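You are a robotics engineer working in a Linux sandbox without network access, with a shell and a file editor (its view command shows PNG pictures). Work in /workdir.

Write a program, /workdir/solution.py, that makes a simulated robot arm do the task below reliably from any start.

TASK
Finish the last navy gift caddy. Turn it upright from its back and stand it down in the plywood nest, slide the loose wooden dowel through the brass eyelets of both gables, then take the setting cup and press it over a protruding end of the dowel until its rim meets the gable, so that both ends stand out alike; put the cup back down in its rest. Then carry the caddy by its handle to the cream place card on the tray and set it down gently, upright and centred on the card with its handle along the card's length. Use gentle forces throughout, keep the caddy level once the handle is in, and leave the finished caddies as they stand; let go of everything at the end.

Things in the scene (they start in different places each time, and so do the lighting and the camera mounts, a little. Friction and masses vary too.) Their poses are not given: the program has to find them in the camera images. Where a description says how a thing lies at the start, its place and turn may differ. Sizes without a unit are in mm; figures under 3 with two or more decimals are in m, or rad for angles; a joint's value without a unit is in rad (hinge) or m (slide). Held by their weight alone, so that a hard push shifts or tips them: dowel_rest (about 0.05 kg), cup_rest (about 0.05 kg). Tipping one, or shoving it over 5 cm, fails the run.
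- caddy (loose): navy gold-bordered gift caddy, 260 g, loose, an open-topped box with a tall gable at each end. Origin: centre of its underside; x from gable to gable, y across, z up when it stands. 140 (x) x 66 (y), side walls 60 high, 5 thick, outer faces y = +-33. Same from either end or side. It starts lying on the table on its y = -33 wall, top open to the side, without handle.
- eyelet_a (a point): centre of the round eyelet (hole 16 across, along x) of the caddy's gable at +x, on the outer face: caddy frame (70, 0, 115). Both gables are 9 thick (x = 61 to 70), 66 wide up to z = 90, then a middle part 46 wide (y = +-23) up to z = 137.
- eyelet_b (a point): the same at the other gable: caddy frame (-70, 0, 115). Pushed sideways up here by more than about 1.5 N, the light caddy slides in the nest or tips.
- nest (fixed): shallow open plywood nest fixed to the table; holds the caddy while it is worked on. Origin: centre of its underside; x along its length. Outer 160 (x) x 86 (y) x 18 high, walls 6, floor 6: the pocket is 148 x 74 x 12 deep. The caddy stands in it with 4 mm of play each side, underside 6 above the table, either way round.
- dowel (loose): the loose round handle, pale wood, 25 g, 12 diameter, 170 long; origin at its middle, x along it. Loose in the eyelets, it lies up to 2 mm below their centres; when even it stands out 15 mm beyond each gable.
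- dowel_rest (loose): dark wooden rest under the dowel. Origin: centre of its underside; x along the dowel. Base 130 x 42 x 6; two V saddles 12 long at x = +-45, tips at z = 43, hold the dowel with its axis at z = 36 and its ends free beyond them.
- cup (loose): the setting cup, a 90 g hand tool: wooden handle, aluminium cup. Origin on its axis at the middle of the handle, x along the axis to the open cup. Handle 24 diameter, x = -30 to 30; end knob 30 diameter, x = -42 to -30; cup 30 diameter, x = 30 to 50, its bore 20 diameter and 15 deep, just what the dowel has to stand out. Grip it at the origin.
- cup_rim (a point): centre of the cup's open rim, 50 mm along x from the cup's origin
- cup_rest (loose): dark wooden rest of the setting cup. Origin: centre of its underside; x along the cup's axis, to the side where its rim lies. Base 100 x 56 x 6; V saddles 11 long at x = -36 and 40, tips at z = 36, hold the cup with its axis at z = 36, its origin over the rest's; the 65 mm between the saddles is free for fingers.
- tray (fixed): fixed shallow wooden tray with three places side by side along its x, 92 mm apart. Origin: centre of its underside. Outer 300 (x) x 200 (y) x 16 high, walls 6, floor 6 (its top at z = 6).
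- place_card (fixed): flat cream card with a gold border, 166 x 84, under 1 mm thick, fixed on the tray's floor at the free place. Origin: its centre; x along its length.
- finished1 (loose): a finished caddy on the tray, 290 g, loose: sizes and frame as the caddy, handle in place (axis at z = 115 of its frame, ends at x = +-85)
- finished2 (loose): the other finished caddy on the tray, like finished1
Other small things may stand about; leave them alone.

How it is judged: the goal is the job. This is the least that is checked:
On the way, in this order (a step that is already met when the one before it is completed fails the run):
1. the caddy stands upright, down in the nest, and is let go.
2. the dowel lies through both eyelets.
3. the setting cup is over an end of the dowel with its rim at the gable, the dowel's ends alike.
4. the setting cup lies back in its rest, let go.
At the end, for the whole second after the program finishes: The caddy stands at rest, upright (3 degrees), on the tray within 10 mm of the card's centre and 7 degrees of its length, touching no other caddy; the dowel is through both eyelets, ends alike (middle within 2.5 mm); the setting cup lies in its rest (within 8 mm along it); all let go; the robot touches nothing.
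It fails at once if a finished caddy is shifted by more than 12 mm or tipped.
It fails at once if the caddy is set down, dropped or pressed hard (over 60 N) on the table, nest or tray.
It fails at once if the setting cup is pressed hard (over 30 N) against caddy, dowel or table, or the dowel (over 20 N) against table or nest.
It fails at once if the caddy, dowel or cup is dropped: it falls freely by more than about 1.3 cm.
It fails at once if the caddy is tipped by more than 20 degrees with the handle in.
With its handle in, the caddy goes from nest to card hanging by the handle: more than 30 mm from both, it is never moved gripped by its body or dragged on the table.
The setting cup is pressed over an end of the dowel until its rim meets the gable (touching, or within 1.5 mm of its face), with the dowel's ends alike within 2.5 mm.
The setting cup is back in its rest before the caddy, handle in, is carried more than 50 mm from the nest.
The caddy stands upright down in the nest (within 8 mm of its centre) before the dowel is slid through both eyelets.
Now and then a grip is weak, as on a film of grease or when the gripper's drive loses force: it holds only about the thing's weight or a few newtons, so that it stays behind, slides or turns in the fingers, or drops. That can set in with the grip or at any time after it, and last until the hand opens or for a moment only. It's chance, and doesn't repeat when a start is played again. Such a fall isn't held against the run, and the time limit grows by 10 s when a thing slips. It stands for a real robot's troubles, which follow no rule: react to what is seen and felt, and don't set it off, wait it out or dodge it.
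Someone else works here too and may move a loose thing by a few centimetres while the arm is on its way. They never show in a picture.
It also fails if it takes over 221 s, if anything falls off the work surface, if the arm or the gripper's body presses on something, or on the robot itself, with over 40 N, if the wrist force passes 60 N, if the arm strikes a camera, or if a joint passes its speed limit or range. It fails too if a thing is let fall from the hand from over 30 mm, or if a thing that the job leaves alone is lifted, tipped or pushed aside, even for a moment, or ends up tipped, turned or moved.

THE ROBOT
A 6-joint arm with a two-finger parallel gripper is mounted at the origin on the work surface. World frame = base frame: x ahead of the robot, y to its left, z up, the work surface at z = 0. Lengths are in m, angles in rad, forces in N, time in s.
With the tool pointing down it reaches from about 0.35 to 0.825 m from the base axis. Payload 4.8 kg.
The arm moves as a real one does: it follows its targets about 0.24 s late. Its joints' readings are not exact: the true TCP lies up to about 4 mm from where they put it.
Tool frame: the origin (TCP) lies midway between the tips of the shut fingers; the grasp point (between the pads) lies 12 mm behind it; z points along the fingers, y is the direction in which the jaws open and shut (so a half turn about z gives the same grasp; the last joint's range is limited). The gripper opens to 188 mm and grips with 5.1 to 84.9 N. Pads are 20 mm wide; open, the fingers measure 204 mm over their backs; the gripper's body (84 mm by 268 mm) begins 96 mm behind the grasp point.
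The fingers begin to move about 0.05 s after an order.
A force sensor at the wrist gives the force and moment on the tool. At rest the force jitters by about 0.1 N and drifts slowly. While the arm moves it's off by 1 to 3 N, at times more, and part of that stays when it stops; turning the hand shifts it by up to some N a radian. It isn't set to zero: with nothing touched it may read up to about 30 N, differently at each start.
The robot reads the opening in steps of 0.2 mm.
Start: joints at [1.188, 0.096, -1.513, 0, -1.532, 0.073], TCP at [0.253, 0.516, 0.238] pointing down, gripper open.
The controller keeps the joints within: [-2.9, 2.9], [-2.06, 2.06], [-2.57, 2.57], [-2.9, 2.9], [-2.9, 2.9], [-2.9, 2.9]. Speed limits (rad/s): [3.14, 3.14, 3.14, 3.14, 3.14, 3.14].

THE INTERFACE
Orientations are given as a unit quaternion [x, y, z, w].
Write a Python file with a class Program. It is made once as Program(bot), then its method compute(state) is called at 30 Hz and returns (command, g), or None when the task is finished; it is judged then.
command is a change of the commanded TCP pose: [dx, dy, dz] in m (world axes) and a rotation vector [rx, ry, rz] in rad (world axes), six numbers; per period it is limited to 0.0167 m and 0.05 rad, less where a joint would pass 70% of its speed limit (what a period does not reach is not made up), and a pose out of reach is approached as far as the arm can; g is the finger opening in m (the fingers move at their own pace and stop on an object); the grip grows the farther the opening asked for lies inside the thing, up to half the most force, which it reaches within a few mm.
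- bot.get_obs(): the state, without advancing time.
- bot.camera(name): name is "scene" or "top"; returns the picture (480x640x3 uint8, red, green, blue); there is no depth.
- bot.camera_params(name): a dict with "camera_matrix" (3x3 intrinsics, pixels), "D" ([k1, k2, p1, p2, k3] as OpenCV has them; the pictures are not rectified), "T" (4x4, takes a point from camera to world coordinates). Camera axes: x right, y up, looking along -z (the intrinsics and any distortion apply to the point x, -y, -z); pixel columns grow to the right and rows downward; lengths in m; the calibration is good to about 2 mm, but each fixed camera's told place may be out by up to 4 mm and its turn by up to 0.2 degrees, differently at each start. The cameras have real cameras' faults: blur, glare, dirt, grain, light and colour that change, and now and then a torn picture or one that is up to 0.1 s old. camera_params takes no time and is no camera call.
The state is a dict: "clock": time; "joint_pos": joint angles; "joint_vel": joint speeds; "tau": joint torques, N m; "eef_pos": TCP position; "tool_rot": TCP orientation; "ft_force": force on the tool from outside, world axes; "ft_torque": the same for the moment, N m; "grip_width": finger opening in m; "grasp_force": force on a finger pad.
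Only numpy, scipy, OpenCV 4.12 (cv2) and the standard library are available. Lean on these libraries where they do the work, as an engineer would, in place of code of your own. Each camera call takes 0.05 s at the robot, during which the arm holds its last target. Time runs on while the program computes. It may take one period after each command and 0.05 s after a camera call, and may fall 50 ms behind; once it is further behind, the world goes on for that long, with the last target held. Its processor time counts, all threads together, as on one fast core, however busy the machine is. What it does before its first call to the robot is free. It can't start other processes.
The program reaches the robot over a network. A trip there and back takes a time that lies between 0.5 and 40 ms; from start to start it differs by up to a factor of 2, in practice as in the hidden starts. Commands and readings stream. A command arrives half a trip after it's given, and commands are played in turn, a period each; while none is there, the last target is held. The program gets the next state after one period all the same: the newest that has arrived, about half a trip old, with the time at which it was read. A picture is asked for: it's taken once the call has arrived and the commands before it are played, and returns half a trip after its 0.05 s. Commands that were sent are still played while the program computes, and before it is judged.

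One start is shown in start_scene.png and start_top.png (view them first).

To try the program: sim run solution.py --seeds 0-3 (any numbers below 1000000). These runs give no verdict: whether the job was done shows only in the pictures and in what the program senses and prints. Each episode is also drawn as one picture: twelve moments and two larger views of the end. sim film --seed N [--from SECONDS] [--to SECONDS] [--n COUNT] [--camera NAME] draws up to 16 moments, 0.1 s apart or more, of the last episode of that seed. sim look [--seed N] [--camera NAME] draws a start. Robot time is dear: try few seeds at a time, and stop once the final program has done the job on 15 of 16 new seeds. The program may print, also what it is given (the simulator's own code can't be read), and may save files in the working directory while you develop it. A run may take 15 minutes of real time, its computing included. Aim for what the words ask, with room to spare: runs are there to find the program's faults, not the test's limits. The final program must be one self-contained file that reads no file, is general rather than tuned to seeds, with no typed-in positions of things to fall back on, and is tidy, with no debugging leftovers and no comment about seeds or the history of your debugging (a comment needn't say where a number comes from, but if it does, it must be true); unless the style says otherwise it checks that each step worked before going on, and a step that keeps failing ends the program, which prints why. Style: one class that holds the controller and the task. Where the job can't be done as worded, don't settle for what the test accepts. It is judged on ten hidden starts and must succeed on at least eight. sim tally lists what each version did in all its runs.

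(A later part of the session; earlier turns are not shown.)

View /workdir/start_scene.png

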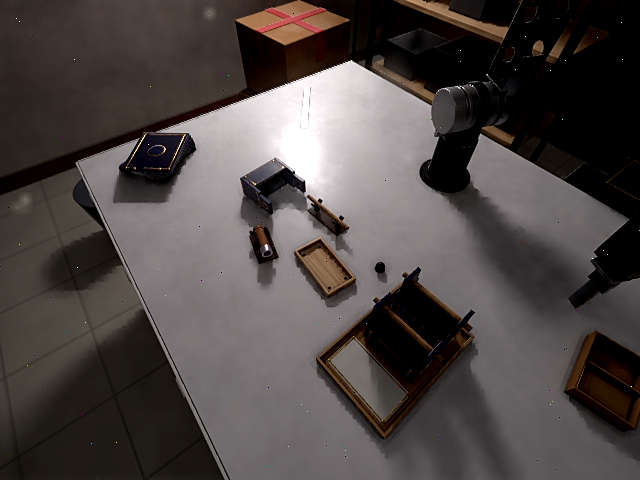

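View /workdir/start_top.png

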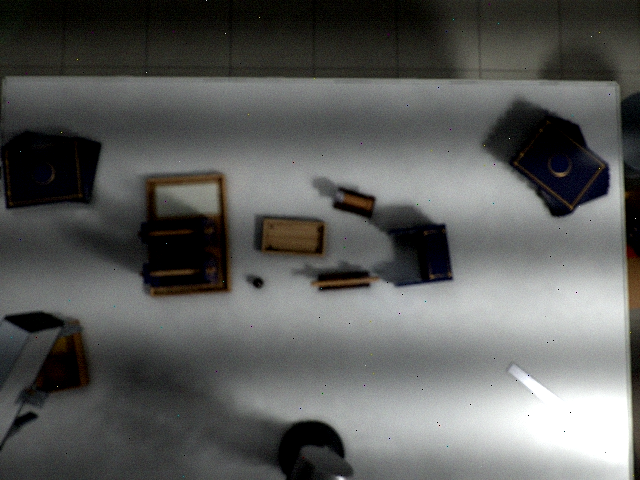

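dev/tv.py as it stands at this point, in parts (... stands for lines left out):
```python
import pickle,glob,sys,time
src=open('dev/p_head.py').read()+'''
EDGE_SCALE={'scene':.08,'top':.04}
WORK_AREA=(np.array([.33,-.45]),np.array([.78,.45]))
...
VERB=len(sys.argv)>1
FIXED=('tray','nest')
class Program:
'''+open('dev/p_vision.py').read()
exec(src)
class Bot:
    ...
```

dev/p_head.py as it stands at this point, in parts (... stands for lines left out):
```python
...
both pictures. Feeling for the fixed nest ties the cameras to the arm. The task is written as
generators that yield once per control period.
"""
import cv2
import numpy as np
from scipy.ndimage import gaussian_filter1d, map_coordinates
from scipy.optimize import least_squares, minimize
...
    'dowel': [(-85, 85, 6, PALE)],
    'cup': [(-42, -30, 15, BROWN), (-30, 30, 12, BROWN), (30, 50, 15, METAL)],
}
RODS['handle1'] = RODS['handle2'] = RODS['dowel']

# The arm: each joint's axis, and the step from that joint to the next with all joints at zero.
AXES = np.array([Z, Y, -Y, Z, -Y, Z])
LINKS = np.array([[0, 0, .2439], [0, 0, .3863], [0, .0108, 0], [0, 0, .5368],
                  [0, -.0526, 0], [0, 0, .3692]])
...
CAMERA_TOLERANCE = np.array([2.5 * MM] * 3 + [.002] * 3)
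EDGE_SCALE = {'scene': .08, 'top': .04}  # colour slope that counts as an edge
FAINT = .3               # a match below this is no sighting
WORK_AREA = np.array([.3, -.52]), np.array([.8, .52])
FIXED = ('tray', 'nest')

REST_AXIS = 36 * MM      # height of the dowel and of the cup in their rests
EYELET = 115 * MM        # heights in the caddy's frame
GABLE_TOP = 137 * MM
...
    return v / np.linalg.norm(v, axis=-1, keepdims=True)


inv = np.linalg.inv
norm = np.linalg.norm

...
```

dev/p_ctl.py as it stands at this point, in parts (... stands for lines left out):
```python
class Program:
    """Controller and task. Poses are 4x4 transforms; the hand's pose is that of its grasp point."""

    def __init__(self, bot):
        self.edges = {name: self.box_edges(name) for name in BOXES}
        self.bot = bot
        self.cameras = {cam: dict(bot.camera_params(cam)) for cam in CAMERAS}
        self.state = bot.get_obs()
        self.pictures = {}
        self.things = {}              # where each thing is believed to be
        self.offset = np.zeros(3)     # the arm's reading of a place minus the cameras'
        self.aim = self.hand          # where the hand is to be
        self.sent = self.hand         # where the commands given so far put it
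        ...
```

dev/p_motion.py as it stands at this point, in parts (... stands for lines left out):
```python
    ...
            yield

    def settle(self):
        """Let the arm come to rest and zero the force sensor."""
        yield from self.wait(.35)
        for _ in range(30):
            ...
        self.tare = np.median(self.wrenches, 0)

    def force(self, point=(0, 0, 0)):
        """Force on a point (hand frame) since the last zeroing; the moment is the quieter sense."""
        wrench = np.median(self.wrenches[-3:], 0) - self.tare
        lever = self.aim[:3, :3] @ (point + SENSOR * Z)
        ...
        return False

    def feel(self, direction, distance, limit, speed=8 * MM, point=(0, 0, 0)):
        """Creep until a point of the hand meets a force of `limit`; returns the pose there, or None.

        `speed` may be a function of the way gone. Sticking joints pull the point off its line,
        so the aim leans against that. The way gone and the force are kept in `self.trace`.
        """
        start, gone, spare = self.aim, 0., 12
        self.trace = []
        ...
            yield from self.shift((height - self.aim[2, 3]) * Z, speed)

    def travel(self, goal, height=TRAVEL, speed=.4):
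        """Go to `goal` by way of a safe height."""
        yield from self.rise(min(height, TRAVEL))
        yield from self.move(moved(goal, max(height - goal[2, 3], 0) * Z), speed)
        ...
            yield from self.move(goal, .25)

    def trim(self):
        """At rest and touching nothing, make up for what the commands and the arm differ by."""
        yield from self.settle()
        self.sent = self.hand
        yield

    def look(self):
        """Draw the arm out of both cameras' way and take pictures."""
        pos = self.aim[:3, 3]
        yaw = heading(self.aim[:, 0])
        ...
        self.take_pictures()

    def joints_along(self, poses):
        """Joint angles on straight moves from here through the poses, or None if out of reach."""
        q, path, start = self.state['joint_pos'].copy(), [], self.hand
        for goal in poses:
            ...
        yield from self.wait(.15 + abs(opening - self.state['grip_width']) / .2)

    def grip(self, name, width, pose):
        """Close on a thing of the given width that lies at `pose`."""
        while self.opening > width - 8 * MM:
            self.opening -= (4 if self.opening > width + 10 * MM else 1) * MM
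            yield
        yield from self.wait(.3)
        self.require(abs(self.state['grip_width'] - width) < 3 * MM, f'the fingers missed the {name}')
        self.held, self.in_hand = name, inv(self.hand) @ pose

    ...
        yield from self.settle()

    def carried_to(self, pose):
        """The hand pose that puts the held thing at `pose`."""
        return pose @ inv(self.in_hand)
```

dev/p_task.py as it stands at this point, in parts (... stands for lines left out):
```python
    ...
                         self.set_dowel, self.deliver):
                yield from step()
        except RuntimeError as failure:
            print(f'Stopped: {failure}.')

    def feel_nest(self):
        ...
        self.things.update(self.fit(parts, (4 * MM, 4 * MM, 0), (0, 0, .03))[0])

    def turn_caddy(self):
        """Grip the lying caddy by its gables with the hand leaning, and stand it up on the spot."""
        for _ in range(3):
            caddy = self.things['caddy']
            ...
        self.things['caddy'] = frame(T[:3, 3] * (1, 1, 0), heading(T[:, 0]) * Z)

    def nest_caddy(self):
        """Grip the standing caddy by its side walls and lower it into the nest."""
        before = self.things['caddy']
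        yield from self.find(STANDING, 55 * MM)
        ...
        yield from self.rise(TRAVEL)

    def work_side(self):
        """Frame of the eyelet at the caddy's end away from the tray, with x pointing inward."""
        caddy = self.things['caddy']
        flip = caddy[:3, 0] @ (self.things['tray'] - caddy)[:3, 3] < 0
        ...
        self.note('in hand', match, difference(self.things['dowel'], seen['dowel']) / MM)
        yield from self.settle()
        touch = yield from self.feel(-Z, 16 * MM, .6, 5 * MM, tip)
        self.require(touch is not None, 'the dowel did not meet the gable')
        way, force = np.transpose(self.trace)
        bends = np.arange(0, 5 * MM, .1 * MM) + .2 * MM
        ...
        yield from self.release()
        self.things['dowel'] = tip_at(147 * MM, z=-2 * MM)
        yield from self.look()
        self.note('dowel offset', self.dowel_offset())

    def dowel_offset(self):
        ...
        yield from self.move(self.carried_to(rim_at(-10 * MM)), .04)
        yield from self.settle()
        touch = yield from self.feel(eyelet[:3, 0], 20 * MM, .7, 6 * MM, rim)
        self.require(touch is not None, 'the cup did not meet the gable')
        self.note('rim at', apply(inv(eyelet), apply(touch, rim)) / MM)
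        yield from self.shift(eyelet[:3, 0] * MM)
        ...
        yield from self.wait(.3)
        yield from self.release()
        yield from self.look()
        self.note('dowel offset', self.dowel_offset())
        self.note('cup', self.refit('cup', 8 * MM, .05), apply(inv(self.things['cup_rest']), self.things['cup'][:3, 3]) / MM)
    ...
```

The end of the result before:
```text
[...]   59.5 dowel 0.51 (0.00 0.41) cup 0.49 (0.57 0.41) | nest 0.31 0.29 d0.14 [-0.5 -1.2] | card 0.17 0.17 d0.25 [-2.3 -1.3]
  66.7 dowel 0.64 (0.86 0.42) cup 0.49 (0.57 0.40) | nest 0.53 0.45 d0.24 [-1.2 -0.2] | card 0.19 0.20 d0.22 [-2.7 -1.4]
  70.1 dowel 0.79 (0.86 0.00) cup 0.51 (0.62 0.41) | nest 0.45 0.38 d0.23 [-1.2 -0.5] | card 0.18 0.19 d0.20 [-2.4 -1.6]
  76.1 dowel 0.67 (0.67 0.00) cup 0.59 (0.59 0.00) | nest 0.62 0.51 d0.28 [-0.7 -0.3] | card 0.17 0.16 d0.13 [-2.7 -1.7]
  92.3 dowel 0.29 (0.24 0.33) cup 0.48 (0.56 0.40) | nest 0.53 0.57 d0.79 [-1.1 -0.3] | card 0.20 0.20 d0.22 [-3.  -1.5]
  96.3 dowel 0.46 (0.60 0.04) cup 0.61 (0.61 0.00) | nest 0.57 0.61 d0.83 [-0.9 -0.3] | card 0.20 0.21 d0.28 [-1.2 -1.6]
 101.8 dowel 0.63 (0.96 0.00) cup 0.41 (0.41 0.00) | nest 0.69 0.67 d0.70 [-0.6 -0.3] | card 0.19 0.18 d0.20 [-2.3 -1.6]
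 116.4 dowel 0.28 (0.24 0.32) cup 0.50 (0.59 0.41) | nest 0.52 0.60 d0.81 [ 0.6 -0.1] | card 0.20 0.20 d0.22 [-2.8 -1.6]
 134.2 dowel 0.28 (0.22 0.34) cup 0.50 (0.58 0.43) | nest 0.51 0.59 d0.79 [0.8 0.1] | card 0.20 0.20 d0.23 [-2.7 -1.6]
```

```bash
cd /workdir; python3 - <<'E'
s=open('dev/p_vision.py').read()
# fit: free axes
s=s.replace("def fit(self, parts, shift, turn, cams=CAMERAS):","def fit(self, parts, shift, turn, cams=CAMERAS, axes=np.eye(3)):")
s=s.replace("`shift` and `turn` give the search range per world axis. Returns the new poses and the\n        match: how much stronger the edges are on the outline than beside it.","`shift` and `turn` give the search range along and about each column of `axes`.\n        Returns the new poses and their match.")
s=s.replace("        free = span > 0\n","        basis = (np.kron(np.eye(2), axes) * span)[:, span > 0]\n")
s=s.replace("(400 * free.sum(), free.sum())","(400 * basis.shape[1], basis.shape[1])").replace("total = np.zeros(6)","total = np.zeros(basis.shape[1])")
s=s.replace("motion = motion[:, free] * span[free]","motion = motion @ basis").replace("(u + total[free] / span[free])","(u + total)").replace("u = np.zeros(free.sum())","u = 0 * total")
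s=s.replace('''            step = np.zeros(6)
            step[free] = u * span[free]
            total += step
''','''            total, step = total + u, basis @ u
''')
s=s.replace("def candidates(self, parts, cam, height, yaws, near):","def candidates(self, parts, cam, height, turns, near=None, skip=('tray',), count=4):")
s=s.replace("`near` is a point and a radius to search in; things already known are passed over.","`turns` is the range of distinct turns in degrees, `near` a point and a radius to search\n        in, and `skip` names things whose places are passed over.")
s=s.replace("        scores = []\n","        scores, yaws = [], np.radians(np.arange(0, turns, 7.5))\n").replace("range(4)","range(count)")
s=s.replace('''        for name in self.things:
            if name not in parts and near is None:
                best[self.distance(spots, name) < 10 * MM] = -1
''','''        for name in skip:
            best[self.distance(spots, name) < 10 * MM] = -1
''').replace("skip=('tray',)","skip=()")
s=s.replace("cam='top', judges=CAMERAS):","cam='top', judges=CAMERAS, skip=()):")
s=s.replace('''        found = [c for parts, turns in layouts
                 for c in self.candidates(parts, cam, height, np.radians(np.arange(0, turns, 7.5)), near)]
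''','''        found = [c for parts, turns in layouts for c in self.candidates(parts, cam, height, turns, near, skip)]
''')
s=s.replace("self.detect([layout], height)\n","self.detect([layout], height, skip=self.things)\n")
s=s.replace('''        tray, match = self.detect([(self.tray_layout(0), 180), (self.tray_layout(1), 360)], 16 * MM,
                                  judges=['top'])
''','''        layouts = (self.tray_layout(0), 180), (self.tray_layout(1), 360)
        tray, _ = self.detect(layouts, 16 * MM, judges=['top'])
''').replace("        self.refit('card', 3 * MM, .02)\n","        self.things.update(self.fit({'card': self.things['card']}, (3 * MM, 3 * MM, 0), (0, 0, .02))[0])\n")
s=s[:s.index("    def refit(")]
s+='''    def warmth(self, name, ends, cam):
        """How much more the colour of wood shows along a rod than beside it, for pairs of ends."""
        x0, x1, radius = WOODEN[name]
        eye = self.cameras[cam]['T'][:3, 3]
        middle, axis = ends.mean(-2), unit(ends[..., 1, :] - ends[..., 0, :])
        side = unit(np.cross(axis, eye - middle)) * (radius + 5) * MM
        points = middle[..., None, :] + np.linspace(x0, x1, 16)[:, None] * MM * axis[..., None, :]
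        tints = []
        for k in (0, -1, 1):
            rgb = self.sample(cam, self.project(cam, points + k * side[..., None, :]).reshape(-1, 16, 2))
            tints.append(rgb[..., 0] - rgb[..., 2])
        return np.clip(tints[0] - np.maximum(tints[1], tints[2]), -.1, .4).mean(1).reshape(middle.shape[:-1])

    def evidence(self, name, T):
        """Wood colour seen by the two cameras together where a rod would lie."""
        return float(sum(self.warmth(name, apply(T, [-X, X]), cam) for cam in CAMERAS))

    def loose_rod(self, name):
        """Places where a fallen rod may lie, level or leaning on something."""
        radius = max(rod[2] for rod in RODS[name]) * MM
        half = WOODEN[name][1] * MM
        eye = self.cameras['top']['T'][:3, 3]
        heights = np.stack(np.meshgrid(*[np.arange(radius, .15, 3 * MM)] * 2), -1).reshape(-1, 2)
        heights = heights[abs(heights[:, 0] - heights[:, 1]) < 1.3 * half]
        poses = []
        for parts, _ in self.candidates({name: frame(radius * Z)}, 'top', radius, TURNS[name],
                                        skip=['tray'], count=6):
            level = self.fit(parts, (8 * MM, 8 * MM, 0), (0, 0, .1), ['top'])[0][name]
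            if self.warmth(name, apply(level, [-X, X]), 'top') < WOOD_SEEN / 4:
                continue
            rays = apply(level, [-half * X, half * X]) - eye
            ends = eye + rays * ((heights - eye[2]) / rays[:, 2])[..., None]
            a, b = ends[np.argmax(self.warmth(name, ends, 'scene') - .2 * heights.mean(1))]
            if max(a[2], b[2]) < radius + 7 * MM:
                poses.append(self.fit({name: level}, (5 * MM, 5 * MM, 0), (0, 0, .05))[0][name])
            else:
                start = rod_frame((a + b) / 2, b - a)
                T = self.fit({name: start}, (8 * MM, 5 * MM, 5 * MM), (0, .08, .05), axes=start[:3, :3])[0][name]
                poses.append(rod_frame(T[:3, 3], T[:3, 0]))
        return poses

    def locate_rest(self, name):
        """Update a rest, which may have been shifted; returns the rod's pose if it lies in it."""
        rest = name + '_rest'
        old = self.things[rest]
        parts, _ = self.detect([self.in_rest(name)], REST_AXIS, (old[:3, 3], 60 * MM))
        if self.evidence(name, parts[name]) < WOOD_SEEN:
            parts, _ = self.detect([({rest: np.eye(4)}, 180)], FLOOR, (old[:3, 3], 50 * MM))
        parts, _ = self.fit(parts, (4 * MM, 4 * MM, 0), (0, 0, .03))
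        self.things[rest] = facing(parts[rest], old[:3, 0])
        if name in parts:
            return self.along_axis(name, parts[name], 20 * MM)[0]
        return None

    def along_axis(self, name, T, reach):
        """Fit a rod that can only slide lengthwise; returns its pose and how far it slid."""
        seen = self.fit({name: T}, (reach, 1.5 * MM, 0), (0, 0, 0), axes=T[:3, :3])[0][name]
        slid = apply(inv(T), seen[:3, 3])[0]
        return T @ frame(slid * X), slid

    def locate_rod(self, name, upset):
        """Update the dowel or the cup; after an upset it is looked for everywhere."""
        del self.things[name]
        poses = [self.locate_rest(name)]
        if name == 'dowel' and self.seated:
            poses.append(self.along_axis(name, self.handle_place(), 16 * MM)[0])
        options = [(self.evidence(name, T) * 1.25, T) for T in poses if T is not None]
        if upset or not options or max(score for score, _ in options) < WOOD_SEEN:
            options += [(self.evidence(name, T), T) for T in self.loose_rod(name)]
        self.note('rod', name, [(round(s, 2), (T[:3, 3] / MM).round().tolist()) for s, T in options])
        score, self.things[name] = max(options, key=lambda option: option[0], default=(0, np.eye(4)))
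        self.require(score > WOOD_SEEN * .6, f'the {name} is not to be seen')

    def handle_place(self, caddy=None):
        """Where the dowel lies in the caddy when its ends are alike."""
        return (self.things['caddy'] if caddy is None else caddy) @ frame((EYELET - PLAY) * Z)

    def locate_caddy(self, guesses, upset):
        """Update the caddy from guesses at its pose; after an upset it is searched for too."""
        believed = self.things.pop('caddy')
        if self.finished:
            del self.things['dowel']

        def refined(T, shift, turn):
            parts = {'caddy': T, 'dowel': self.handle_place(T)} if self.finished else {'caddy': T}
            parts, match = self.fit(parts, shift, turn)
            return match, parts['caddy']

        def flat(T):
            return refined(T, (6 * MM, 6 * MM, 0), (0, 0, .05))

        options = [flat(T) for T in guesses]
        if upset or max(match for match, _ in options) < 1.3 * FAINT:
            near = believed[:3, 3], .14
            standing = {'caddy': np.eye(4), 'dowel': self.handle_place(np.eye(4))}, 180
            for layout, height in [(standing, 90 * MM)] if self.finished else [(LYING, 55 * MM), (STANDING, 55 * MM)]:
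                found = self.detect([layout], height, near, skip=['finished1', 'finished2'])[0]
                options.append(flat(found['caddy']))
            T = max(options, key=lambda option: option[0])[1]
            outline = apply(T, self.edges['caddy'][:, 0])
            if min(self.distance(outline, name).min() for name in FIXED + RESTS) < 5 * MM:
                axes = frame(rotvec=heading(T[:, 0]) * Z)[:3, :3]
                for tilt in ((0, 0, 0), (.2, 0, 0), (-.2, 0, 0), (0, .12, 0), (0, -.12, 0)):
                    start = moved(T, 8 * MM * Z, axes @ tilt, apply(T, 70 * MM * Z))
                    match, leaning = refined(start, (10 * MM,) * 3, (.12, .08, .06))
                    options.append((match - .04, leaning))
        self.note('caddy', [(round(m, 2), (T[:3, 3] / MM).round().tolist(), round(np.degrees(np.arccos(T[2, 2].clip(-1, 1))))) for m, T in options])
        match, self.things['caddy'] = max(options, key=lambda option: option[0])
        self.require(match > FAINT * .8, 'the caddy is not to be seen')
        if self.finished:
            self.things['dowel'] = self.along_axis('dowel', self.handle_place(), 8 * MM)[0]

    def still_there(self, layout, height):
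        """Look again from close by, and complain if somebody has moved the thing."""
        name = next(iter(layout[0]))
        self.take_pictures()
        known = {part: self.things[part] for part in layout[0]}
        here, match = self.fit(known, (5 * MM, 5 * MM, 0), (0, 0, .05))
        centre = (known[name] @ inv(layout[0][name]))[:3, 3]
        there, rival = self.detect([layout], height, (centre, 60 * MM), 'scene')
        gap = difference(known[name], (there if rival > match + .05 else here)[name])
        self.note('confirm', name, match, rival, gap[:2] / MM, np.degrees(gap[5]))
        self.require(norm(gap[:2]) < 5 * MM and abs(np.sin(gap[5])) < .05, f'the {name} was moved')

    def seen_in_hand(self, pitches=(0,)):
        """The held rod's pose in the hand as the cameras see it; it can slide and turn between the pads."""
        self.take_pictures()
        hand, name = self.hand, self.held
        fits = [self.fit({name: hand @ frame(rotvec=pitch * Y) @ self.in_hand}, (8 * MM, 1.5 * MM, 8 * MM),
                         (0, .15, 0), axes=hand[:3, :3]) for pitch in pitches]
        parts, _ = max(fits, key=lambda f: f[1] + self.evidence(name, f[0][name]))
        return inv(hand) @ parts[name]

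'''
open('dev/p_vision.py','w').write(s)

s=open('dev/p_head.py').read()
s=s.replace("RODS['handle1'] = RODS['handle2'] = RODS['dowel']\n","""RODS['handle1'] = RODS['handle2'] = RODS['dowel']
WOODEN = {'dowel': (-80, 80, 6), 'cup': (-28, 28, 12)}  # a rod's stretch of bare wood, and its radius
TURNS = {'dowel': 180, 'cup': 360}                      # range of distinct turns, degrees
""")
s=s.replace("FIXED = ('tray', 'nest')\n","FIXED = ('tray', 'nest')\nRESTS = ('dowel_rest', 'cup_rest')\n").replace("WORK_AREA =","WOOD_SEEN = .12          # wood colour that shows a rod to be there\nWORK_AREA =")
s=s.replace("FLOOR = 6","PLAY = 2 * MM            # of the dowel in an eyelet, each way\nFLOOR = 6")
s=s.replace('''inv = np.linalg.inv''','''def rod_frame(pos, axis):
    """Frame with x along `axis` and y level."""
    T = frame(pos)
    x, y = unit(axis), unit(np.cross(Z, axis))
    T[:3, :3] = np.c_[x, y, np.cross(x, y)]
    return T


def facing(T, direction):
    """T or its half turn about z, whichever has its x nearer to `direction`."""
    return T if T[:3, 0] @ direction >= 0 else T @ frame(rotvec=np.pi * Z)


inv = np.linalg.inv''')
s=s.replace("import cv2\n","from collections import Counter\n\nimport cv2\n")
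open('dev/p_head.py','w').write(s)
s=open('dev/p_vision.py').read().replace("360 if name == 'cup' else 180","TURNS[name]")
open('dev/p_vision.py','w').write(s)
E
cat > dev/p_ctl.py <<'E'
class Program:
    """Controller and task. Poses are 4x4 transforms; the hand's pose is that of its grasp point.

    Whatever goes wrong in a step is raised as a RuntimeError. The step's `way_out` then puts down
    what is held, and the next step is chosen from a fresh look at the table.
    """

    def __init__(self, bot):
        self.edges = {name: self.box_edges(name) for name in BOXES}
        self.bot = bot
        self.cameras = {cam: dict(bot.camera_params(cam)) for cam in CAMERAS}
        self.state = bot.get_obs()
        self.pictures = {}
        self.things = {}            # where each thing is believed to be
        self.spare_place = None     # a free spot on the table
        self.offset = np.zeros(3)   # the arm's reading of a place minus the cameras'
        self.aim = self.hand        # where the hand is to be
        self.sent = self.hand       # where the commands given so far put it
        self.opening = self.state['grip_width']
        self.wrenches = [self.wrench]
        self.tare = self.wrench
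        self.trace = []             # way gone and force met in the last creep
        self.held = None            # name of the thing in the fingers
        self.in_hand = np.eye(4)    # its pose in the hand's frame
        self.held_width = 0.
        self.weakened = False       # the grip has been weak since it closed
        self.go_on = False          # with a weak grip, going on is safer than putting down
        self.way_out = None
        self.watching = False
        self.seated = False         # the caddy was lowered into the nest and let go
        self.pressed = False        # the cup's rim has met the gable
        self.finished = False       # the handle is set and seen to be even
        self.task = self.job()

    def compute(self, state):
        self.state = state
        self.wrenches = self.wrenches[-7:] + [self.wrench]
        if self.held:
            self.things[self.held] = self.hand @ self.in_hand
            self.weakened |= state['grasp_force'] < FIRM
        trouble = self.trouble() if self.watching else None
        try:
            if trouble:
                self.aim = self.hand
                self.task.throw(RuntimeError(trouble))
            else:
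                next(self.task)
        except StopIteration:
            return None
        tcp = frame(TIP * Z)
        step = difference(self.sent @ tcp, self.aim @ tcp)
        step /= max(1, norm(step[:3]) / .016, norm(step[3:]) / .048)
        self.sent = moved(self.sent @ tcp, step[:3], step[3:]) @ inv(tcp)
        return step, self.opening

    def trouble(self):
        """What, if anything, must interrupt the running step."""
        if self.lost:
            return f'the {self.held} slipped out of the fingers'
        if self.held and self.weakened and not self.go_on:
            return f'the grip on the {self.held} went weak'
        if self.load > 25:
            return 'the hand ran into something'
        return None

    @staticmethod
    def require(condition, complaint):
        if not condition:
            raise RuntimeError(complaint)

E
cat > dev/p_motion.py <<'E'
    # ------------------------------------------------------------------ motion and touch

    @property
    def hand(self):
        turn = Rotation.from_quat(self.state['tool_rot']).as_rotvec()
        return frame(self.state['eef_pos'] - self.offset, turn) @ frame(-TIP * Z)

    @property
    def wrench(self):
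        return np.r_[self.state['ft_force'], self.state['ft_torque']]

    @property
    def load(self):
        """Size of the wrist force since the last zeroing."""
        return norm((np.median(self.wrenches[-3:], 0) - self.tare)[:3])

    @property
    def lost(self):
        return self.held and self.state['grip_width'] < self.held_width - 3 * MM

    def force(self, point=(0, 0, 0)):
        """Force on a point (hand frame) since the last zeroing; the moment is the quieter sense."""
        wrench = np.median(self.wrenches[-3:], 0) - self.tare
        lever = self.aim[:3, :3] @ (point + SENSOR * Z)
        weight = 25
        A = np.vstack([np.eye(3), weight * np.cross(lever, np.eye(3)).T])
        return np.linalg.lstsq(A, np.r_[wrench[:3], weight * wrench[3:]], rcond=None)[0]

    @staticmethod
    def wait(seconds):
        for _ in range(round(seconds / DT)):
            yield

    def settle(self):
        """Let the arm come to rest and zero the force sensor."""
        yield from self.wait(.35)
        for _ in range(30):
            if abs(self.state['joint_vel']).max() < .01:
                break
            yield
        yield from self.wait(.15)
        self.tare = np.median(self.wrenches, 0)

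    def trim(self):
        """At rest and touching nothing, make up for what the commands and the arm differ by."""
        yield from self.settle()
        self.sent = self.hand
        yield

    def move(self, goal, speed=.4, limit=np.inf):
        """Smooth straight move that gives up if the wrist force passes `limit`."""
        start, change = self.aim, difference(self.aim, goal)
        length = max(norm(change[:3]), .3 * norm(change[3:]))
        ticks = int(max(1.875 * length / speed, np.sqrt(1.8 * length / speed)) / DT) + 1
        for u in np.arange(1, ticks + 1) / ticks:
            s = u ** 3 * (10 - 15 * u + 6 * u * u)
            self.aim = moved(start, s * change[:3], s * change[3:])
            yield
            if self.load > limit:
                self.aim = self.hand
                raise RuntimeError('the hand met something on its way')

    def shift(self, step, speed=.2, limit=np.inf):
        yield from self.move(moved(self.aim, step), speed, limit)

    def rise(self, height, speed=.3):
        if self.aim[2, 3] < height:
            yield from self.shift((height - self.aim[2, 3]) * Z, speed)

    def travel(self, goal, height=TRAVEL, speed=.4):
        """Go to `goal` by way of a safe height."""
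        yield from self.rise(height)
        yield from self.move(moved(goal, max(height - goal[2, 3], 0) * Z), speed)
        if goal[2, 3] < height - MM:
            yield from self.move(goal, .25)

    def feel(self, direction, distance, limit, speeds=((0,), (8,)), point=(0, 0, 0)):
        """Creep until a point of the hand meets a force of `limit`; returns the pose there, or None.

        `speeds` tabulates mm/s over the way gone in mm. Sticking joints pull the point off its
        line, so the aim leans against that.
        """
        start, gone, spare = self.aim, 0., 12
        self.trace = []
        while spare:
            gone = min(distance, gone + DT * MM * np.interp(gone / MM, *speeds))
            spare -= gone == distance
            way = apply(self.hand, point) - apply(start, point)
            astray = np.clip(way - direction * (way @ direction), -3 * MM, 3 * MM)
            self.aim = moved(start, direction * gone - astray)
            self.trace.append((way @ direction, -self.force(point) @ direction))
            if self.trace[-1][1] > limit:
                self.aim = moved(start, direction * (way @ direction))
                return self.hand
            yield
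        self.aim = moved(start, direction * distance)
        return None

    def lower(self, height, limit, beyond=8 * MM):
        """Go down until something bears weight, as expected at `height`; True if something does."""
        yield from self.settle()
        while self.aim[2, 3] > height - beyond + MM / 2:
            gap = self.aim[2, 3] - height
            speeds = (gap / MM - 14, gap / MM - 6), (18, 8)
            if (yield from self.feel(-Z, gap + beyond, limit, speeds)) is None:
                break
            self.aim = moved(self.aim, -MM / 2 * Z)
            yield from self.wait(.4)
            if self.force()[2] > .6 * limit:
                return True
        return False

    def look(self):
        """Draw the arm out of both cameras' way and take pictures."""
        q = self.state['joint_pos']
        spot = frame((.26, np.clip(self.aim[1, 3], -.12, .04), .2), np.clip(q[0] - q[5], -2, 2) * Z)
        yield from self.travel(spot @ frame(rotvec=np.pi * X), speed=.5)
        yield from self.trim()
        self.take_pictures()

    def joints_along(self, poses):
        """Joint angles on straight moves from here through the poses, or None if out of reach."""
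        q, path, start = self.state['joint_pos'].copy(), [], self.hand
        for goal in poses:
            change = difference(start, goal)
            for s in np.linspace(0, 1, 7)[1:]:
                target = moved(start, s * change[:3], s * change[3:]) @ frame(TIP * Z)
                for _ in range(4):
                    *joints, tool = self.link_frames(q)
                    axes = np.array([T[:3, :3] @ axis for T, axis in zip(joints, AXES)])
                    arms = tool[:3, 3] - np.array([T[:3, 3] for T in joints])
                    error = difference(tool, target)
                    q = q + np.linalg.lstsq(np.hstack([np.cross(axes, arms), axes]).T, error, rcond=None)[0]
                if norm(error) > .01:
                    return None
                path.append(q)
            start = goal
        return np.array(path)

    def best_route(self, routes, target):
        """Of some lists of hand poses, the shortest that stays clear of the joints' limits and
        singularities and keeps the gripper's body off the tall things other than `target`."""
        tall = np.vstack([apply(self.things[name], self.edges[name][:, 0])
                          for name in ('caddy', 'finished1', 'finished2') if name != target])

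        def cost(route):
            q = self.joints_along(route)
            if q is None or any((abs(apply(inv(T), tall) - BODY[0]) < BODY[1]).all(1).any() for T in route):
                return np.inf
            margin = min((JOINT_LIMITS - abs(q)).min(), abs(q[:, 4]).min() - .15, abs(q[:, 2]).min() - .2)
            lean = np.arccos(min(-route[-1][2, 2], 1))
            return abs(np.diff(q, axis=0)).sum() + 50 * max(.25 - margin, 0) + 10 * lean if margin > .03 else np.inf

        costs = [cost(route) for route in routes]
        self.require(np.isfinite(min(costs)), f'the arm cannot reach the {target}')
        return routes[int(np.argmin(costs))]

    @staticmethod
    def grasps(T, point):
        """Both hand poses that grip a thing at a point from its top, jaws along its y."""
        return [T @ frame(point, np.pi * axis) for axis in (X, Y)]

    def hover(self, pose, opening):
        yield from self.rise(TRAVEL)
        self.opening = opening
        yield from self.travel(pose)
        yield from self.trim()

    def grip(self, name, width, pose):
        """Close on a thing of the given width that lies at `pose`."""
        yield from self.settle()
        while self.opening > width - 8 * MM:
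            self.opening -= (4 if self.opening > width + 10 * MM else 1) * MM
            yield
        yield from self.wait(.25)
        self.require(abs(self.state['grip_width'] - width) < 3 * MM, f'the fingers missed the {name}')
        self.held, self.in_hand, self.held_width = name, inv(self.hand) @ pose, width
        self.weakened = self.go_on = False
        height = self.aim[2, 3]
        self.way_out = lambda: self.set_down(height)

    def release(self):
        self.held = None
        self.opening = self.state['grip_width']
        for _ in range(5):
            self.opening += .6 * MM
            yield
        self.opening = min(self.opening + 22 * MM, .188)
        yield from self.wait(.35)

    def set_down(self, height):
        """Lower the held thing where it is, to be borne at `height` at the latest."""
        if self.aim[2, 3] > height + 2 * MM:
            yield from self.lower(height, 2.5, 2 * MM)

    def carried_to(self, pose):
        """The hand pose that puts the held thing at `pose`."""
        return pose @ inv(self.in_hand)

    def clearance(self, poses, names):
        """The least distance from the named things to the caddy's footprint moved through `poses`."""
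        outline = np.array([(x, y, 0) for x in np.linspace(-75, 75, 7) for y in (-36, 0, 36)]) * MM
        points = [apply(A, outline) * (1 - s) + apply(B, outline) * s
                  for A, B in zip(poses, poses[1:]) for s in np.linspace(0, 1, 12)]
        return min(self.distance(np.array(points), name).min() for name in names)

E
cat > dev/p_task.py <<'E'
    # ------------------------------------------------------------------ the task

    def job(self):
        tries, reason = Counter(), 'its result is not as it should be'
        try:
            self.survey()
            self.spare_place = apply(self.things['caddy'], 65 * MM * Z) * (1, 1, 0)
            yield from self.feel_nest()
            while choice := self.next_step():
                step, name = choice
                tries[step] += 1
                self.require(tries[step] <= TRIES, f'{step.__name__} keeps failing: {reason}')
                self.note('step', step.__name__)
                before, upset = self.things[name], False
                try:
                    self.watching = True
                    yield from step()
                    self.watching = False
                except RuntimeError as trouble:
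                    self.watching, reason, upset = False, trouble, True
                    self.note('TROUBLE', str(trouble))
                    yield from self.let_go()
                yield from self.review(name, before, upset)
        except RuntimeError as failure:
            print(f'Stopped: {failure}.')
            yield from self.rise(TRAVEL)

    def let_go(self):
        """After trouble: put down what is still held, and open the hand."""
        try:
            if self.held and not self.lost:
                for _ in self.way_out():
                    if self.lost:
                        break
                    yield
        except RuntimeError:
            pass
        self.aim = self.hand if self.lost else self.aim
        if self.held or self.state['grasp_force'] > 1:
            yield from self.release()
        yield from self.shift(-self.aim[:3, 2] * 20 * MM, .1)

    def review(self, name, before, upset):
        """See what a step on the named thing has come to."""
        yield from self.look()
        placed = self.things['caddy']
        if name == 'caddy':
            self.locate_caddy([placed, before] if upset else [placed], upset or self.weakened)
        else:
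            self.locate_caddy([placed], False)
        gap = difference(np.eye(4), inv(placed) @ facing(self.things['caddy'], placed[:3, 0]))
        self.note('caddy off', gap / MM)
        if self.seated and not self.finished:
            self.seated = self.near('caddy', self.things['nest'] @ frame(FLOOR * Z), 7 * MM)
            if abs(gap[1]) + GABLE * abs(gap[5]) < 2.5 * MM and self.seated:
                # Sideways, the jaws that placed it know better than the cameras.
                self.things['caddy'] = placed @ frame(gap[0] * X)
        if name != 'caddy':
            if name == 'cup' and not self.finished:
                self.locate_rod('dowel', False)
            self.locate_rod(name, upset or self.weakened)
            self.note('dowel offset', apply(inv(self.handle_place()), self.things['dowel'][:3, 3]) / MM, 'cup', apply(inv(self.things['cup_rest']), self.things['cup'][:3, 3]) / MM)
        if self.pressed and not self.finished:
            self.finished = self.pressed = self.near('dowel', self.handle_place(), 2 * MM)

    def near(self, name, pose, distance):
        """Whether a thing lies within `distance` of a pose and along it."""
        T = self.things[name]
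        return norm((T - pose)[:3, 3]) < distance and abs(T[:3, 0] @ pose[:3, 0]) > np.cos(.08)

    def in_its_rest(self, name, distance):
        return self.near(name, self.things[name + '_rest'] @ frame(REST_AXIS * Z), distance)

    def next_step(self):
        """The step that is due and the thing it handles, or None when the job is done."""
        upright = self.things['caddy'][2, 2] > np.cos(.6)
        if not self.finished:
            if not upright:
                return self.turn_caddy, 'caddy'
            if not self.seated:
                return self.nest_caddy, 'caddy'
            if not self.near('dowel', self.handle_place(), 17 * MM):
                return self.thread_dowel, 'dowel'
            if apply(inv(self.eyelet()), self.things['dowel'][:3, 3])[0] > GABLE + MM:
                return self.draw_dowel_back, 'dowel'
            return self.press_cup, 'cup'
        if not self.in_its_rest('cup', 5 * MM):
            return self.return_cup, 'cup'
        self.require(upright, 'the caddy has fallen over with its handle in')
        self.note('on card', apply(inv(self.things['card']), self.things['caddy'][:3, 3]) / MM, apply(inv(self.handle_place()), self.things['dowel'][:3, 3]) / MM)
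        if not self.near('caddy', self.things['card'], 6 * MM) or self.things['caddy'][2, 2] < np.cos(.05):
            return self.deliver, 'caddy'
        return None

    def feel_nest(self):
        """Touch the nest's floor and three walls to learn how the arm's readings are off."""
        nest = facing(self.things['nest'], (self.things['nest'] - self.things['tray'])[:3, 3])
        start, = self.best_route([[T] for T in self.grasps(nest, (TIP + FLOOR + 24 * MM) * Z)], 'nest')
        yield from self.hover(start, 0)
        self.require((yield from self.lower(TIP + FLOOR + 4 * MM, 2, 12 * MM)), "the nest's floor was not felt")
        error = (self.hand[2, 3] - TIP - FLOOR) * Z
        middle = moved(start, error - 20 * MM * Z)
        yield from self.move(middle, .1)
        # Room: half the pocket less half the shut fingers' thickness or width.
        for side, room, doubt in ((nest[:3, 1], 29, 9), (-nest[:3, 1], 29, 3), (nest[:3, 0], 64, 9)):
            for attempt in range(TRIES):
                yield from self.move(moved(middle, side * (room - doubt) * MM), .2)
                yield from self.settle()
                wall = yield from self.feel(side, (2 * doubt + 3) * MM, 1.5, point=TIP * Z)
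                yield from self.wait(.1)
                if wall is not None and -self.force(TIP * Z) @ side > 1.5:
                    break
                self.require(attempt < TRIES - 1, "the nest's wall was not felt")
            miss = difference(middle, wall)[:3] @ side - room * MM
            middle = moved(middle, side * miss * (1 if doubt > 3 else .5))
        error[:2] = (middle - start)[:2, 3]
        self.note('offset', error / MM)
        yield from self.shift(-nest[:3, 0] * 10 * MM + 5 * MM * Z)
        self.offset = error
        self.aim, self.sent = moved(self.aim, -error), moved(self.sent, -error)

    def turn_caddy(self):
        """Grip the lying caddy by its gables with the hand leaning, and stand it up on the spot."""
        caddy = self.things['caddy']
        self.require(abs(caddy[2, 0]) < .4, 'the caddy stands on a gable')
        point = apply(caddy, 48 * MM * Z)
        axis = unit(np.cross(caddy[:3, 2], Z))
        angle = np.arccos(caddy[2, 2])
        routes = []
        for above in self.grasps(rod_frame(point, np.cross(axis, Z)), (0, 0, 0)):
            grasp = moved(above, turn=-axis * angle / 2)
            routes.append([moved(above, 65 * MM * Z), grasp, moved(grasp, 40 * MM * Z, axis * angle)])
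        hover, grasp, _ = self.best_route(routes, 'caddy')
        yield from self.hover(hover, 166 * MM)
        if abs(caddy[2, 2]) < .01:
            self.still_there(LYING, 55 * MM)
        yield from self.move(moved(grasp, 50 * MM * Z))
        yield from self.settle()
        yield from self.move(grasp, .06, 6)
        yield from self.grip('caddy', 2 * GABLE, caddy)
        yield from self.shift(39 * MM * Z, .1)
        yield from self.move(moved(self.aim, turn=axis * angle), .3, 9)
        borne = yield from self.lower(48 * MM, 2.5)
        self.note('stood', self.things['caddy'][:3, 3] / MM)
        self.require(borne and self.things['caddy'][2, 3] < 8 * MM, 'the caddy did not come to stand')
        yield from self.release()
        yield from self.shift(-self.aim[:3, 2] * 30 * MM + 40 * MM * Z)
        T = self.things['caddy']
        self.things['caddy'] = frame(T[:3, 3] * (1, 1, 0), heading(T[:, 0]) * Z)

    def nest_caddy(self):
        """Grip the standing caddy by its side walls and lower it into the nest."""
        caddy, nest = self.things['caddy'], self.things['nest']
        seat = facing(nest, caddy[:3, 0]) @ frame(FLOOR * Z)
        routes = [[moved(T, .1 * Z), T, moved(seat @ inv(caddy) @ T, .05 * Z)]
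                  for T in self.grasps(caddy, 42 * MM * Z)]
        _, grasp, _ = self.best_route(routes, 'caddy')
        # Go round the rests if there is a way, so that it can be carried low.
        vias = [moved(seat, (caddy - seat)[:3, 3] * s + seat[:3, 1] * aside)
                for s in (.25, .5, .75) for aside in np.arange(-.15, .151, .015)]
        via, room = max(((T, self.clearance([caddy, T, seat], RESTS + ('finished1', 'finished2'))) for T in vias),
                        key=lambda way: min(way[1], 30 * MM) - .1 * (norm((way[0] - caddy)[:2, 3])
                                                                     + norm((way[0] - seat)[:2, 3])))
        height = max((36 if room > 10 * MM else 64) * MM, caddy[2, 3] + 20 * MM)
        self.note('way', room / MM, via[:2, 3])
        yield from self.hover(moved(grasp, -grasp[:3, 2] * 45 * MM), 92 * MM)
        if caddy[2, 3] == 0:
            self.still_there(STANDING, 55 * MM)
        yield from self.move(grasp, .06, 6)
        yield from self.grip('caddy', 66 * MM, caddy)
        yield from self.shift((height - caddy[2, 3]) * Z, .1)
        yield from self.wait(.2)
        self.go_on = True
        for T in (via, seat):
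            yield from self.move(self.carried_to(moved(T, (height - T[2, 3]) * Z)), .3, 12)
        goal = self.carried_to(seat)
        borne = yield from self.lower(goal[2, 3], 2.5)
        self.note('seat', difference(goal, self.hand) / MM)
        self.way_out = lambda: self.wait(0)
        self.require(borne and self.hand[2, 3] < goal[2, 3] + 4 * MM, "the caddy did not reach the nest's floor")
        yield from self.release()
        self.things['caddy'], self.seated = seat, True

    def eyelet(self):
        """Frame of the eyelet at the caddy's end away from the tray, with x pointing inward."""
        caddy = self.things['caddy']
        return facing(caddy, (self.things['tray'] - caddy)[:3, 3]) @ frame((-GABLE, 0, EYELET))

    def pick_rod(self, name, poses, along, goal):
        """Grip the dowel or the cup, as one of `poses`, so that it can be taken to `goal`."""
        width = 2 * WOODEN[name][2] * MM
        routes = []
        for rod in poses:
            for lean in (0, .35):
                for T in self.grasps(rod @ frame(along * X, -lean * Y), (0, 0, 0)):
                    routes.append([moved(T, .1 * Z), T, goal @ inv(rod) @ T])
        _, grasp, end = self.best_route(routes, name)
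        rod = grasp @ inv(end) @ goal
        resting = self.in_its_rest(name, 8 * MM)
        yield from self.hover(moved(grasp, 40 * MM * Z), width + (26 if resting else 20) * MM)
        if resting:
            self.still_there(self.in_rest(name), REST_AXIS)
        if grasp[2, 3] > TIP + 8 * MM:
            yield from self.move(grasp, .06, 6)
        else:
            yield from self.lower(TIP, 2)
            yield from self.shift(1.5 * MM * Z)
        yield from self.grip(name, width, rod)

    def thread_dowel(self):
        """Take the dowel by one end and slide it through both eyelets."""
        eyelet, dowel = self.eyelet(), self.things['dowel']
        inward, resting = eyelet[:3, 0], self.in_its_rest('dowel', 8 * MM)

        def tip_at(x, y=0., z=0.):
            return eyelet @ frame((x - 85 * MM, y, z))

        def hemmed_in(T):
            end = apply(T, -77 * MM * X)
            return -min(.04, *(self.distance(end, name) for name in ('caddy', 'nest') + RESTS)) - end[2] / 4

        poses = [facing(dowel, inward), facing(dowel, -inward)]
        least = min(map(hemmed_in, poses))
        poses = poses[:1] if resting else [T for T in poses if hemmed_in(T) < least + 10 * MM]
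        yield from self.pick_rod('dowel', poses, -77 * MM, tip_at(0))
        caught = apply(inv(self.things['dowel']), eyelet[:3, 3])
        if norm(caught[1:]) < 10 * MM and abs(caught[0]) < 90 * MM:
            yield from self.shift(self.things['dowel'][:3, 0] * (caught[0] - 100 * MM), .05, 6)
        else:
            yield from self.shift(25 * MM * Z, .08)
        self.way_out = self.lay_dowel_down

        # Touch the gable's top with the dowel to learn how it lies in the fingers.
        top = GABLE_TOP - EYELET + 6 * MM
        yield from self.travel(self.carried_to(tip_at(16 * MM, z=top + 16 * MM)), eyelet[2, 3] + top + 16 * MM, .25)
        yield from self.trim()
        droop = difference(self.in_hand, self.seen_in_hand((0, -.3, .3)))
        self.note('in hand', droop / MM)
        self.require(abs(droop[4]) < .1, 'the dowel has turned in the fingers')
        high = yield from self.sound_dowel(tip_at(16 * MM, z=top), 73 * MM)
        if resting and abs(high) < 3 * MM:
            self.in_hand = self.in_hand @ moved(np.eye(4), turn=-high / .15 * Y, pivot=-77 * MM * X)
        else:
            yield from self.move(self.carried_to(tip_at(106 * MM, z=top + 16 * MM)), .15)
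            back = yield from self.sound_dowel(tip_at(106 * MM, z=top), -17 * MM)
            self.in_hand = self.in_hand @ moved(np.eye(4), high * Z, (back - high) / .09 * Y, 73 * MM * X)
        yield from self.move(self.carried_to(tip_at(-20 * MM, z=top + 6 * MM)), .12)
        yield from self.move(self.carried_to(tip_at(-20 * MM)), .1)
        yield from self.slide_dowel_in(eyelet)
        yield from self.release()

    def sound_dowel(self, pose, x):
        """Lower the dowel to `pose`, where its point `x` should touch; returns how much higher that lies."""
        yield from self.settle()
        goal = self.carried_to(pose)
        gap = self.aim[2, 3] - goal[2, 3]
        touch = yield from self.feel(-Z, gap + 12 * MM, .6, ((gap / MM - 9, gap / MM - 4), (12, 5)),
                                     apply(self.in_hand, x * X))
        self.require(touch is not None, 'the dowel did not meet the gable')
        # The dowel gives in the pads: contact began where the force started to rise.
        way, force = np.transpose(self.trace)
        ramp = least_squares(lambda p: p[0] + p[1] * np.maximum((way - way[-1]) / MM + p[2], 0) - force,
                             (0, .4, 1.5), bounds=((-1, 0, .1), (1, 10, 4)))
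        high = goal[2, 3] - touch[2, 3] - ramp.x[2] * MM
        self.note('high', high / MM, ramp.x)
        yield from self.shift(8 * MM * Z)
        yield from self.wait(.2)
        return high

    def slide_dowel_in(self, eyelet):
        """Push the dowel through one eyelet and then the other, trying around each if it is missed."""
        tip = apply(self.in_hand, 85 * MM * X)
        entry = eyelet

        def way_out():
            inside = apply(inv(eyelet), apply(self.hand, tip))[0]
            yield from self.shift(-eyelet[:3, 0] * max(inside + 20 * MM, 0), .1)
            yield from self.lay_dowel_down()

        def push(line, start, stop, speeds):
            yield from self.move(self.carried_to(line @ frame((start - 85 * MM) * X)), .06)
            yield from self.settle()
            hit = yield from self.feel(line[:3, 0], stop - start, .7, speeds, tip)
            self.note('push', hit is None, np.max(self.trace, 0) * (1e3, 1))
            if hit is not None:
                yield from self.shift(-line[:3, 0] * 7 * MM, .05)
            return hit is None

        self.way_out = way_out
        ring = [(0, 0), (0, 1), (0, -1), (1, 0), (-1, 0), (1, 1), (-1, 1), (1, -1), (-1, -1)]
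        for y, z in ring:
            entry = eyelet @ frame(np.array([0, y, z]) * 2.2 * MM)
            if (yield from push(entry, -8 * MM, 15 * MM, ((15, 20), (9, 20)))):
                break
        else:
            raise RuntimeError('the dowel does not enter the first eyelet')
        self.go_on = True
        yield from self.feel(entry[:3, 0], 100 * MM, 3, ((0, 10, 85, 100), (20, 55, 55, 20)), tip)
        # A dowel that sags in a weak grip is levered up over the first eyelet.
        sag = [(0, 2.2), (0, 3.3), (0, 4.4)]
        for y, z in ring[:1] + sag + ring[1:5] if self.weakened else ring[:5] + sag:
            line = entry @ frame(rotvec=np.array([0, -z, y]) * 3 * MM / .131)
            if (yield from push(line, 123 * MM, 146 * MM, ((15, 20), (9, 14)))):
                break
        else:
            raise RuntimeError('the dowel does not enter the second eyelet')
        yield from self.shift(-MM * Z)

    def lay_dowel_down(self):
        """Lay the dowel on the free spot, on an arc that suits it however far it hangs down."""
        reach = 162 * MM
        ahead = unit(self.eyelet()[:3, 0] * (1, 1, 0))
        level = self.carried_to(rod_frame(self.spare_place + 6 * MM * Z, ahead))
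        over = moved(level, (ahead + Z) * reach + 4 * MM * Z)
        yield from self.travel(over, 230 * MM, .35)
        yield from self.settle()
        for u in np.linspace(0, 1, 100):
            a = np.pi / 2 * (1 - u * u * (3 - 2 * u))
            pose = moved(level, reach * ((1 - np.cos(a)) * ahead + np.sin(a) * Z) + 4 * MM * Z)
            self.aim = moved(pose, max(TIP + 5 * MM - pose[2, 3], 0) * Z)
            yield
            self.require(self.load < 10, 'the dowel does not lie down')
        yield from self.lower(TIP, 4, 0)

    def draw_dowel_back(self):
        """Slide a dowel that went in too far back toward the side that the cup works from."""
        goal = self.eyelet() @ frame((GABLE - 7 * MM, 0, -PLAY))
        yield from self.pick_rod('dowel', [facing(self.things['dowel'], goal[:3, 0])], 0, goal)
        yield from self.move(moved(self.carried_to(goal), MM * Z), .03, 4)
        yield from self.settle()
        yield from self.release()

    def press_cup(self):
        """Press the setting cup over the dowel's end until its rim meets the gable, and put it back."""
        eyelet = self.eyelet()
        inward = eyelet[:3, 0]

        def rim_at(x):
            return eyelet @ frame((x - 50 * MM, 0, -PLAY))

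        def way_out():
            inside = apply(inv(eyelet), apply(self.things['cup'], 50 * MM * X))[0]
            yield from self.shift(-inward * max(inside + 36 * MM, 0), .08)
            yield from self.rest_cup(True)

        yield from self.pick_rod('cup', [self.things['cup']], 0, rim_at(0))
        rim = apply(self.in_hand, 50 * MM * X)
        yield from self.shift(max(76 * MM - self.aim[2, 3], 25 * MM) * Z, .1)
        self.way_out = lambda: self.rest_cup(True)
        yield from self.travel(self.carried_to(rim_at(-42 * MM)), self.carried_to(rim_at(0))[2, 3], .25)
        yield from self.trim()
        slip = difference(self.in_hand, self.seen_in_hand((0, -.4, .4)))
        self.note('in hand', slip / MM)
        self.require(norm(slip[:3]) < 7 * MM and abs(slip[4]) < .12, 'the cup has shifted in the fingers')
        self.way_out = way_out
        yield from self.settle()
        touch = yield from self.feel(inward, 54 * MM, .7, ((27, 34), (22, 6)), rim)
        self.require(touch is not None, 'the cup did not meet the gable')
        depth = apply(inv(eyelet), apply(touch, rim))[0]
        self.note('rim at', depth / MM)
        self.require(depth > -6 * MM, 'the cup was stopped short of the gable')
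        yield from self.shift(inward * MM)
        yield from self.wait(.7)
        self.note('press', self.force(rim))
        self.pressed = self.go_on = True
        yield from self.move(self.carried_to(rim_at(-30 * MM)), .06)
        self.way_out = lambda: self.wait(0)
        yield from self.rest_cup(self.weakened)
        yield from self.release()

    def rest_cup(self, slipped):
        """Lower the held cup into its rest; if it may have slipped, see first how it is held."""
        if slipped:
            yield from self.settle()
            self.in_hand = self.seen_in_hand((0, -.3, .3, -.6, .6, -.9, .9))
            self.note('cup in hand', difference(np.eye(4), self.in_hand))
        goal = self.carried_to(self.things['cup_rest'] @ frame(REST_AXIS * Z))
        self.best_route([[goal]], 'cup')
        above = moved(goal, (22 if slipped else 12) * MM * Z)
        yield from self.travel(above, max(self.aim[2, 3], 90 * MM), .25)
        self.require((yield from self.lower(goal[2, 3], 1.5)), 'the cup did not meet its rest')
        self.note('cup down', difference(goal, self.hand) / MM)

    def return_cup(self):
        """Fetch a cup that has ended up outside its rest."""
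        yield from self.pick_rod('cup', [self.things['cup']], 0, self.things['cup_rest'] @ frame(REST_AXIS * Z))
        yield from self.rise(80 * MM, .1)
        self.go_on = True
        yield from self.rest_cup(self.weakened)
        yield from self.release()

    def deliver(self):
        """Carry the caddy by its handle to the card, going in between its neighbours lengthwise."""
        caddy, card = self.things['caddy'], self.things['card']
        place = facing(card, caddy[:3, 0])
        outward = facing(card, (self.things['nest'] - card)[:3, 3])[:3, 0]
        routes = [[moved(T, .05 * Z), T, place @ inv(caddy) @ T] for T in self.grasps(caddy, (EYELET - 10 * MM) * Z)]
        _, grasp, _ = self.best_route(routes, 'caddy')
        way, out = [place], outward @ (caddy - place)[:3, 3]
        if not self.near('caddy', moved(place, outward * out), 18 * MM):
            way.insert(0, moved(place, outward * .2))
            if out < .19:
                way.insert(0, moved(caddy, outward * (.2 - out)))
        height = (48 if self.clearance([caddy] + way, RESTS) > 10 * MM else 64) * MM
        if self.near('caddy', place, 18 * MM):
            height = 24 * MM
        uneven = apply(inv(self.handle_place()), self.things['dowel'][:3, 3])[0]
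        yield from self.hover(moved(grasp, -grasp[:3, 2] * 40 * MM), 38 * MM)
        yield from self.move(grasp, .06, 6)
        yield from self.grip('caddy', 12 * MM, caddy @ frame(-2 * PLAY * Z))
        self.seated = False
        if abs(uneven) > 2 * MM:
            yield from self.shift(-caddy[:3, 0] * uneven, .02)
            yield from self.wait(.4)
            self.in_hand = inv(self.hand) @ caddy @ frame(-2 * PLAY * Z)
        empty = self.tare[2]
        yield from self.shift((height - self.things['caddy'][2, 3]) * Z, .06)
        yield from self.settle()
        self.require(empty - self.tare[2] > 1.2, 'the caddy does not hang from the hand')
        self.go_on = True
        for T in way:
            yield from self.move(self.carried_to(moved(T, (height - T[2, 3]) * Z)), .18, 8)
        borne = yield from self.lower(self.carried_to(place)[2, 3], 1.6, 6 * MM)
        self.note('down', difference(self.carried_to(place), self.hand) / MM)
        self.require(borne, 'the caddy did not meet the card')
        yield from self.shift(-2 * MM * Z)
        yield from self.wait(.3)
        yield from self.release()
        self.things['caddy'] = place
E
python3 - <<'E'
s=open('/workdir/dev/p_head.py').read()
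s=s.replace("\nCAMERAS =","BODY = np.array([(0, 0, -150), (45, 137, 58)]) * MM  # centre and half sizes of the gripper's body\nFIRM = 25                # N on a pad; a sound grip gives 42\nTRIES = 6\n\nCAMERAS =")
open('/workdir/dev/p_head.py','w').write(s)
E
sh dev/build.sh; sim run dev/dev.py --seeds 4-7
```

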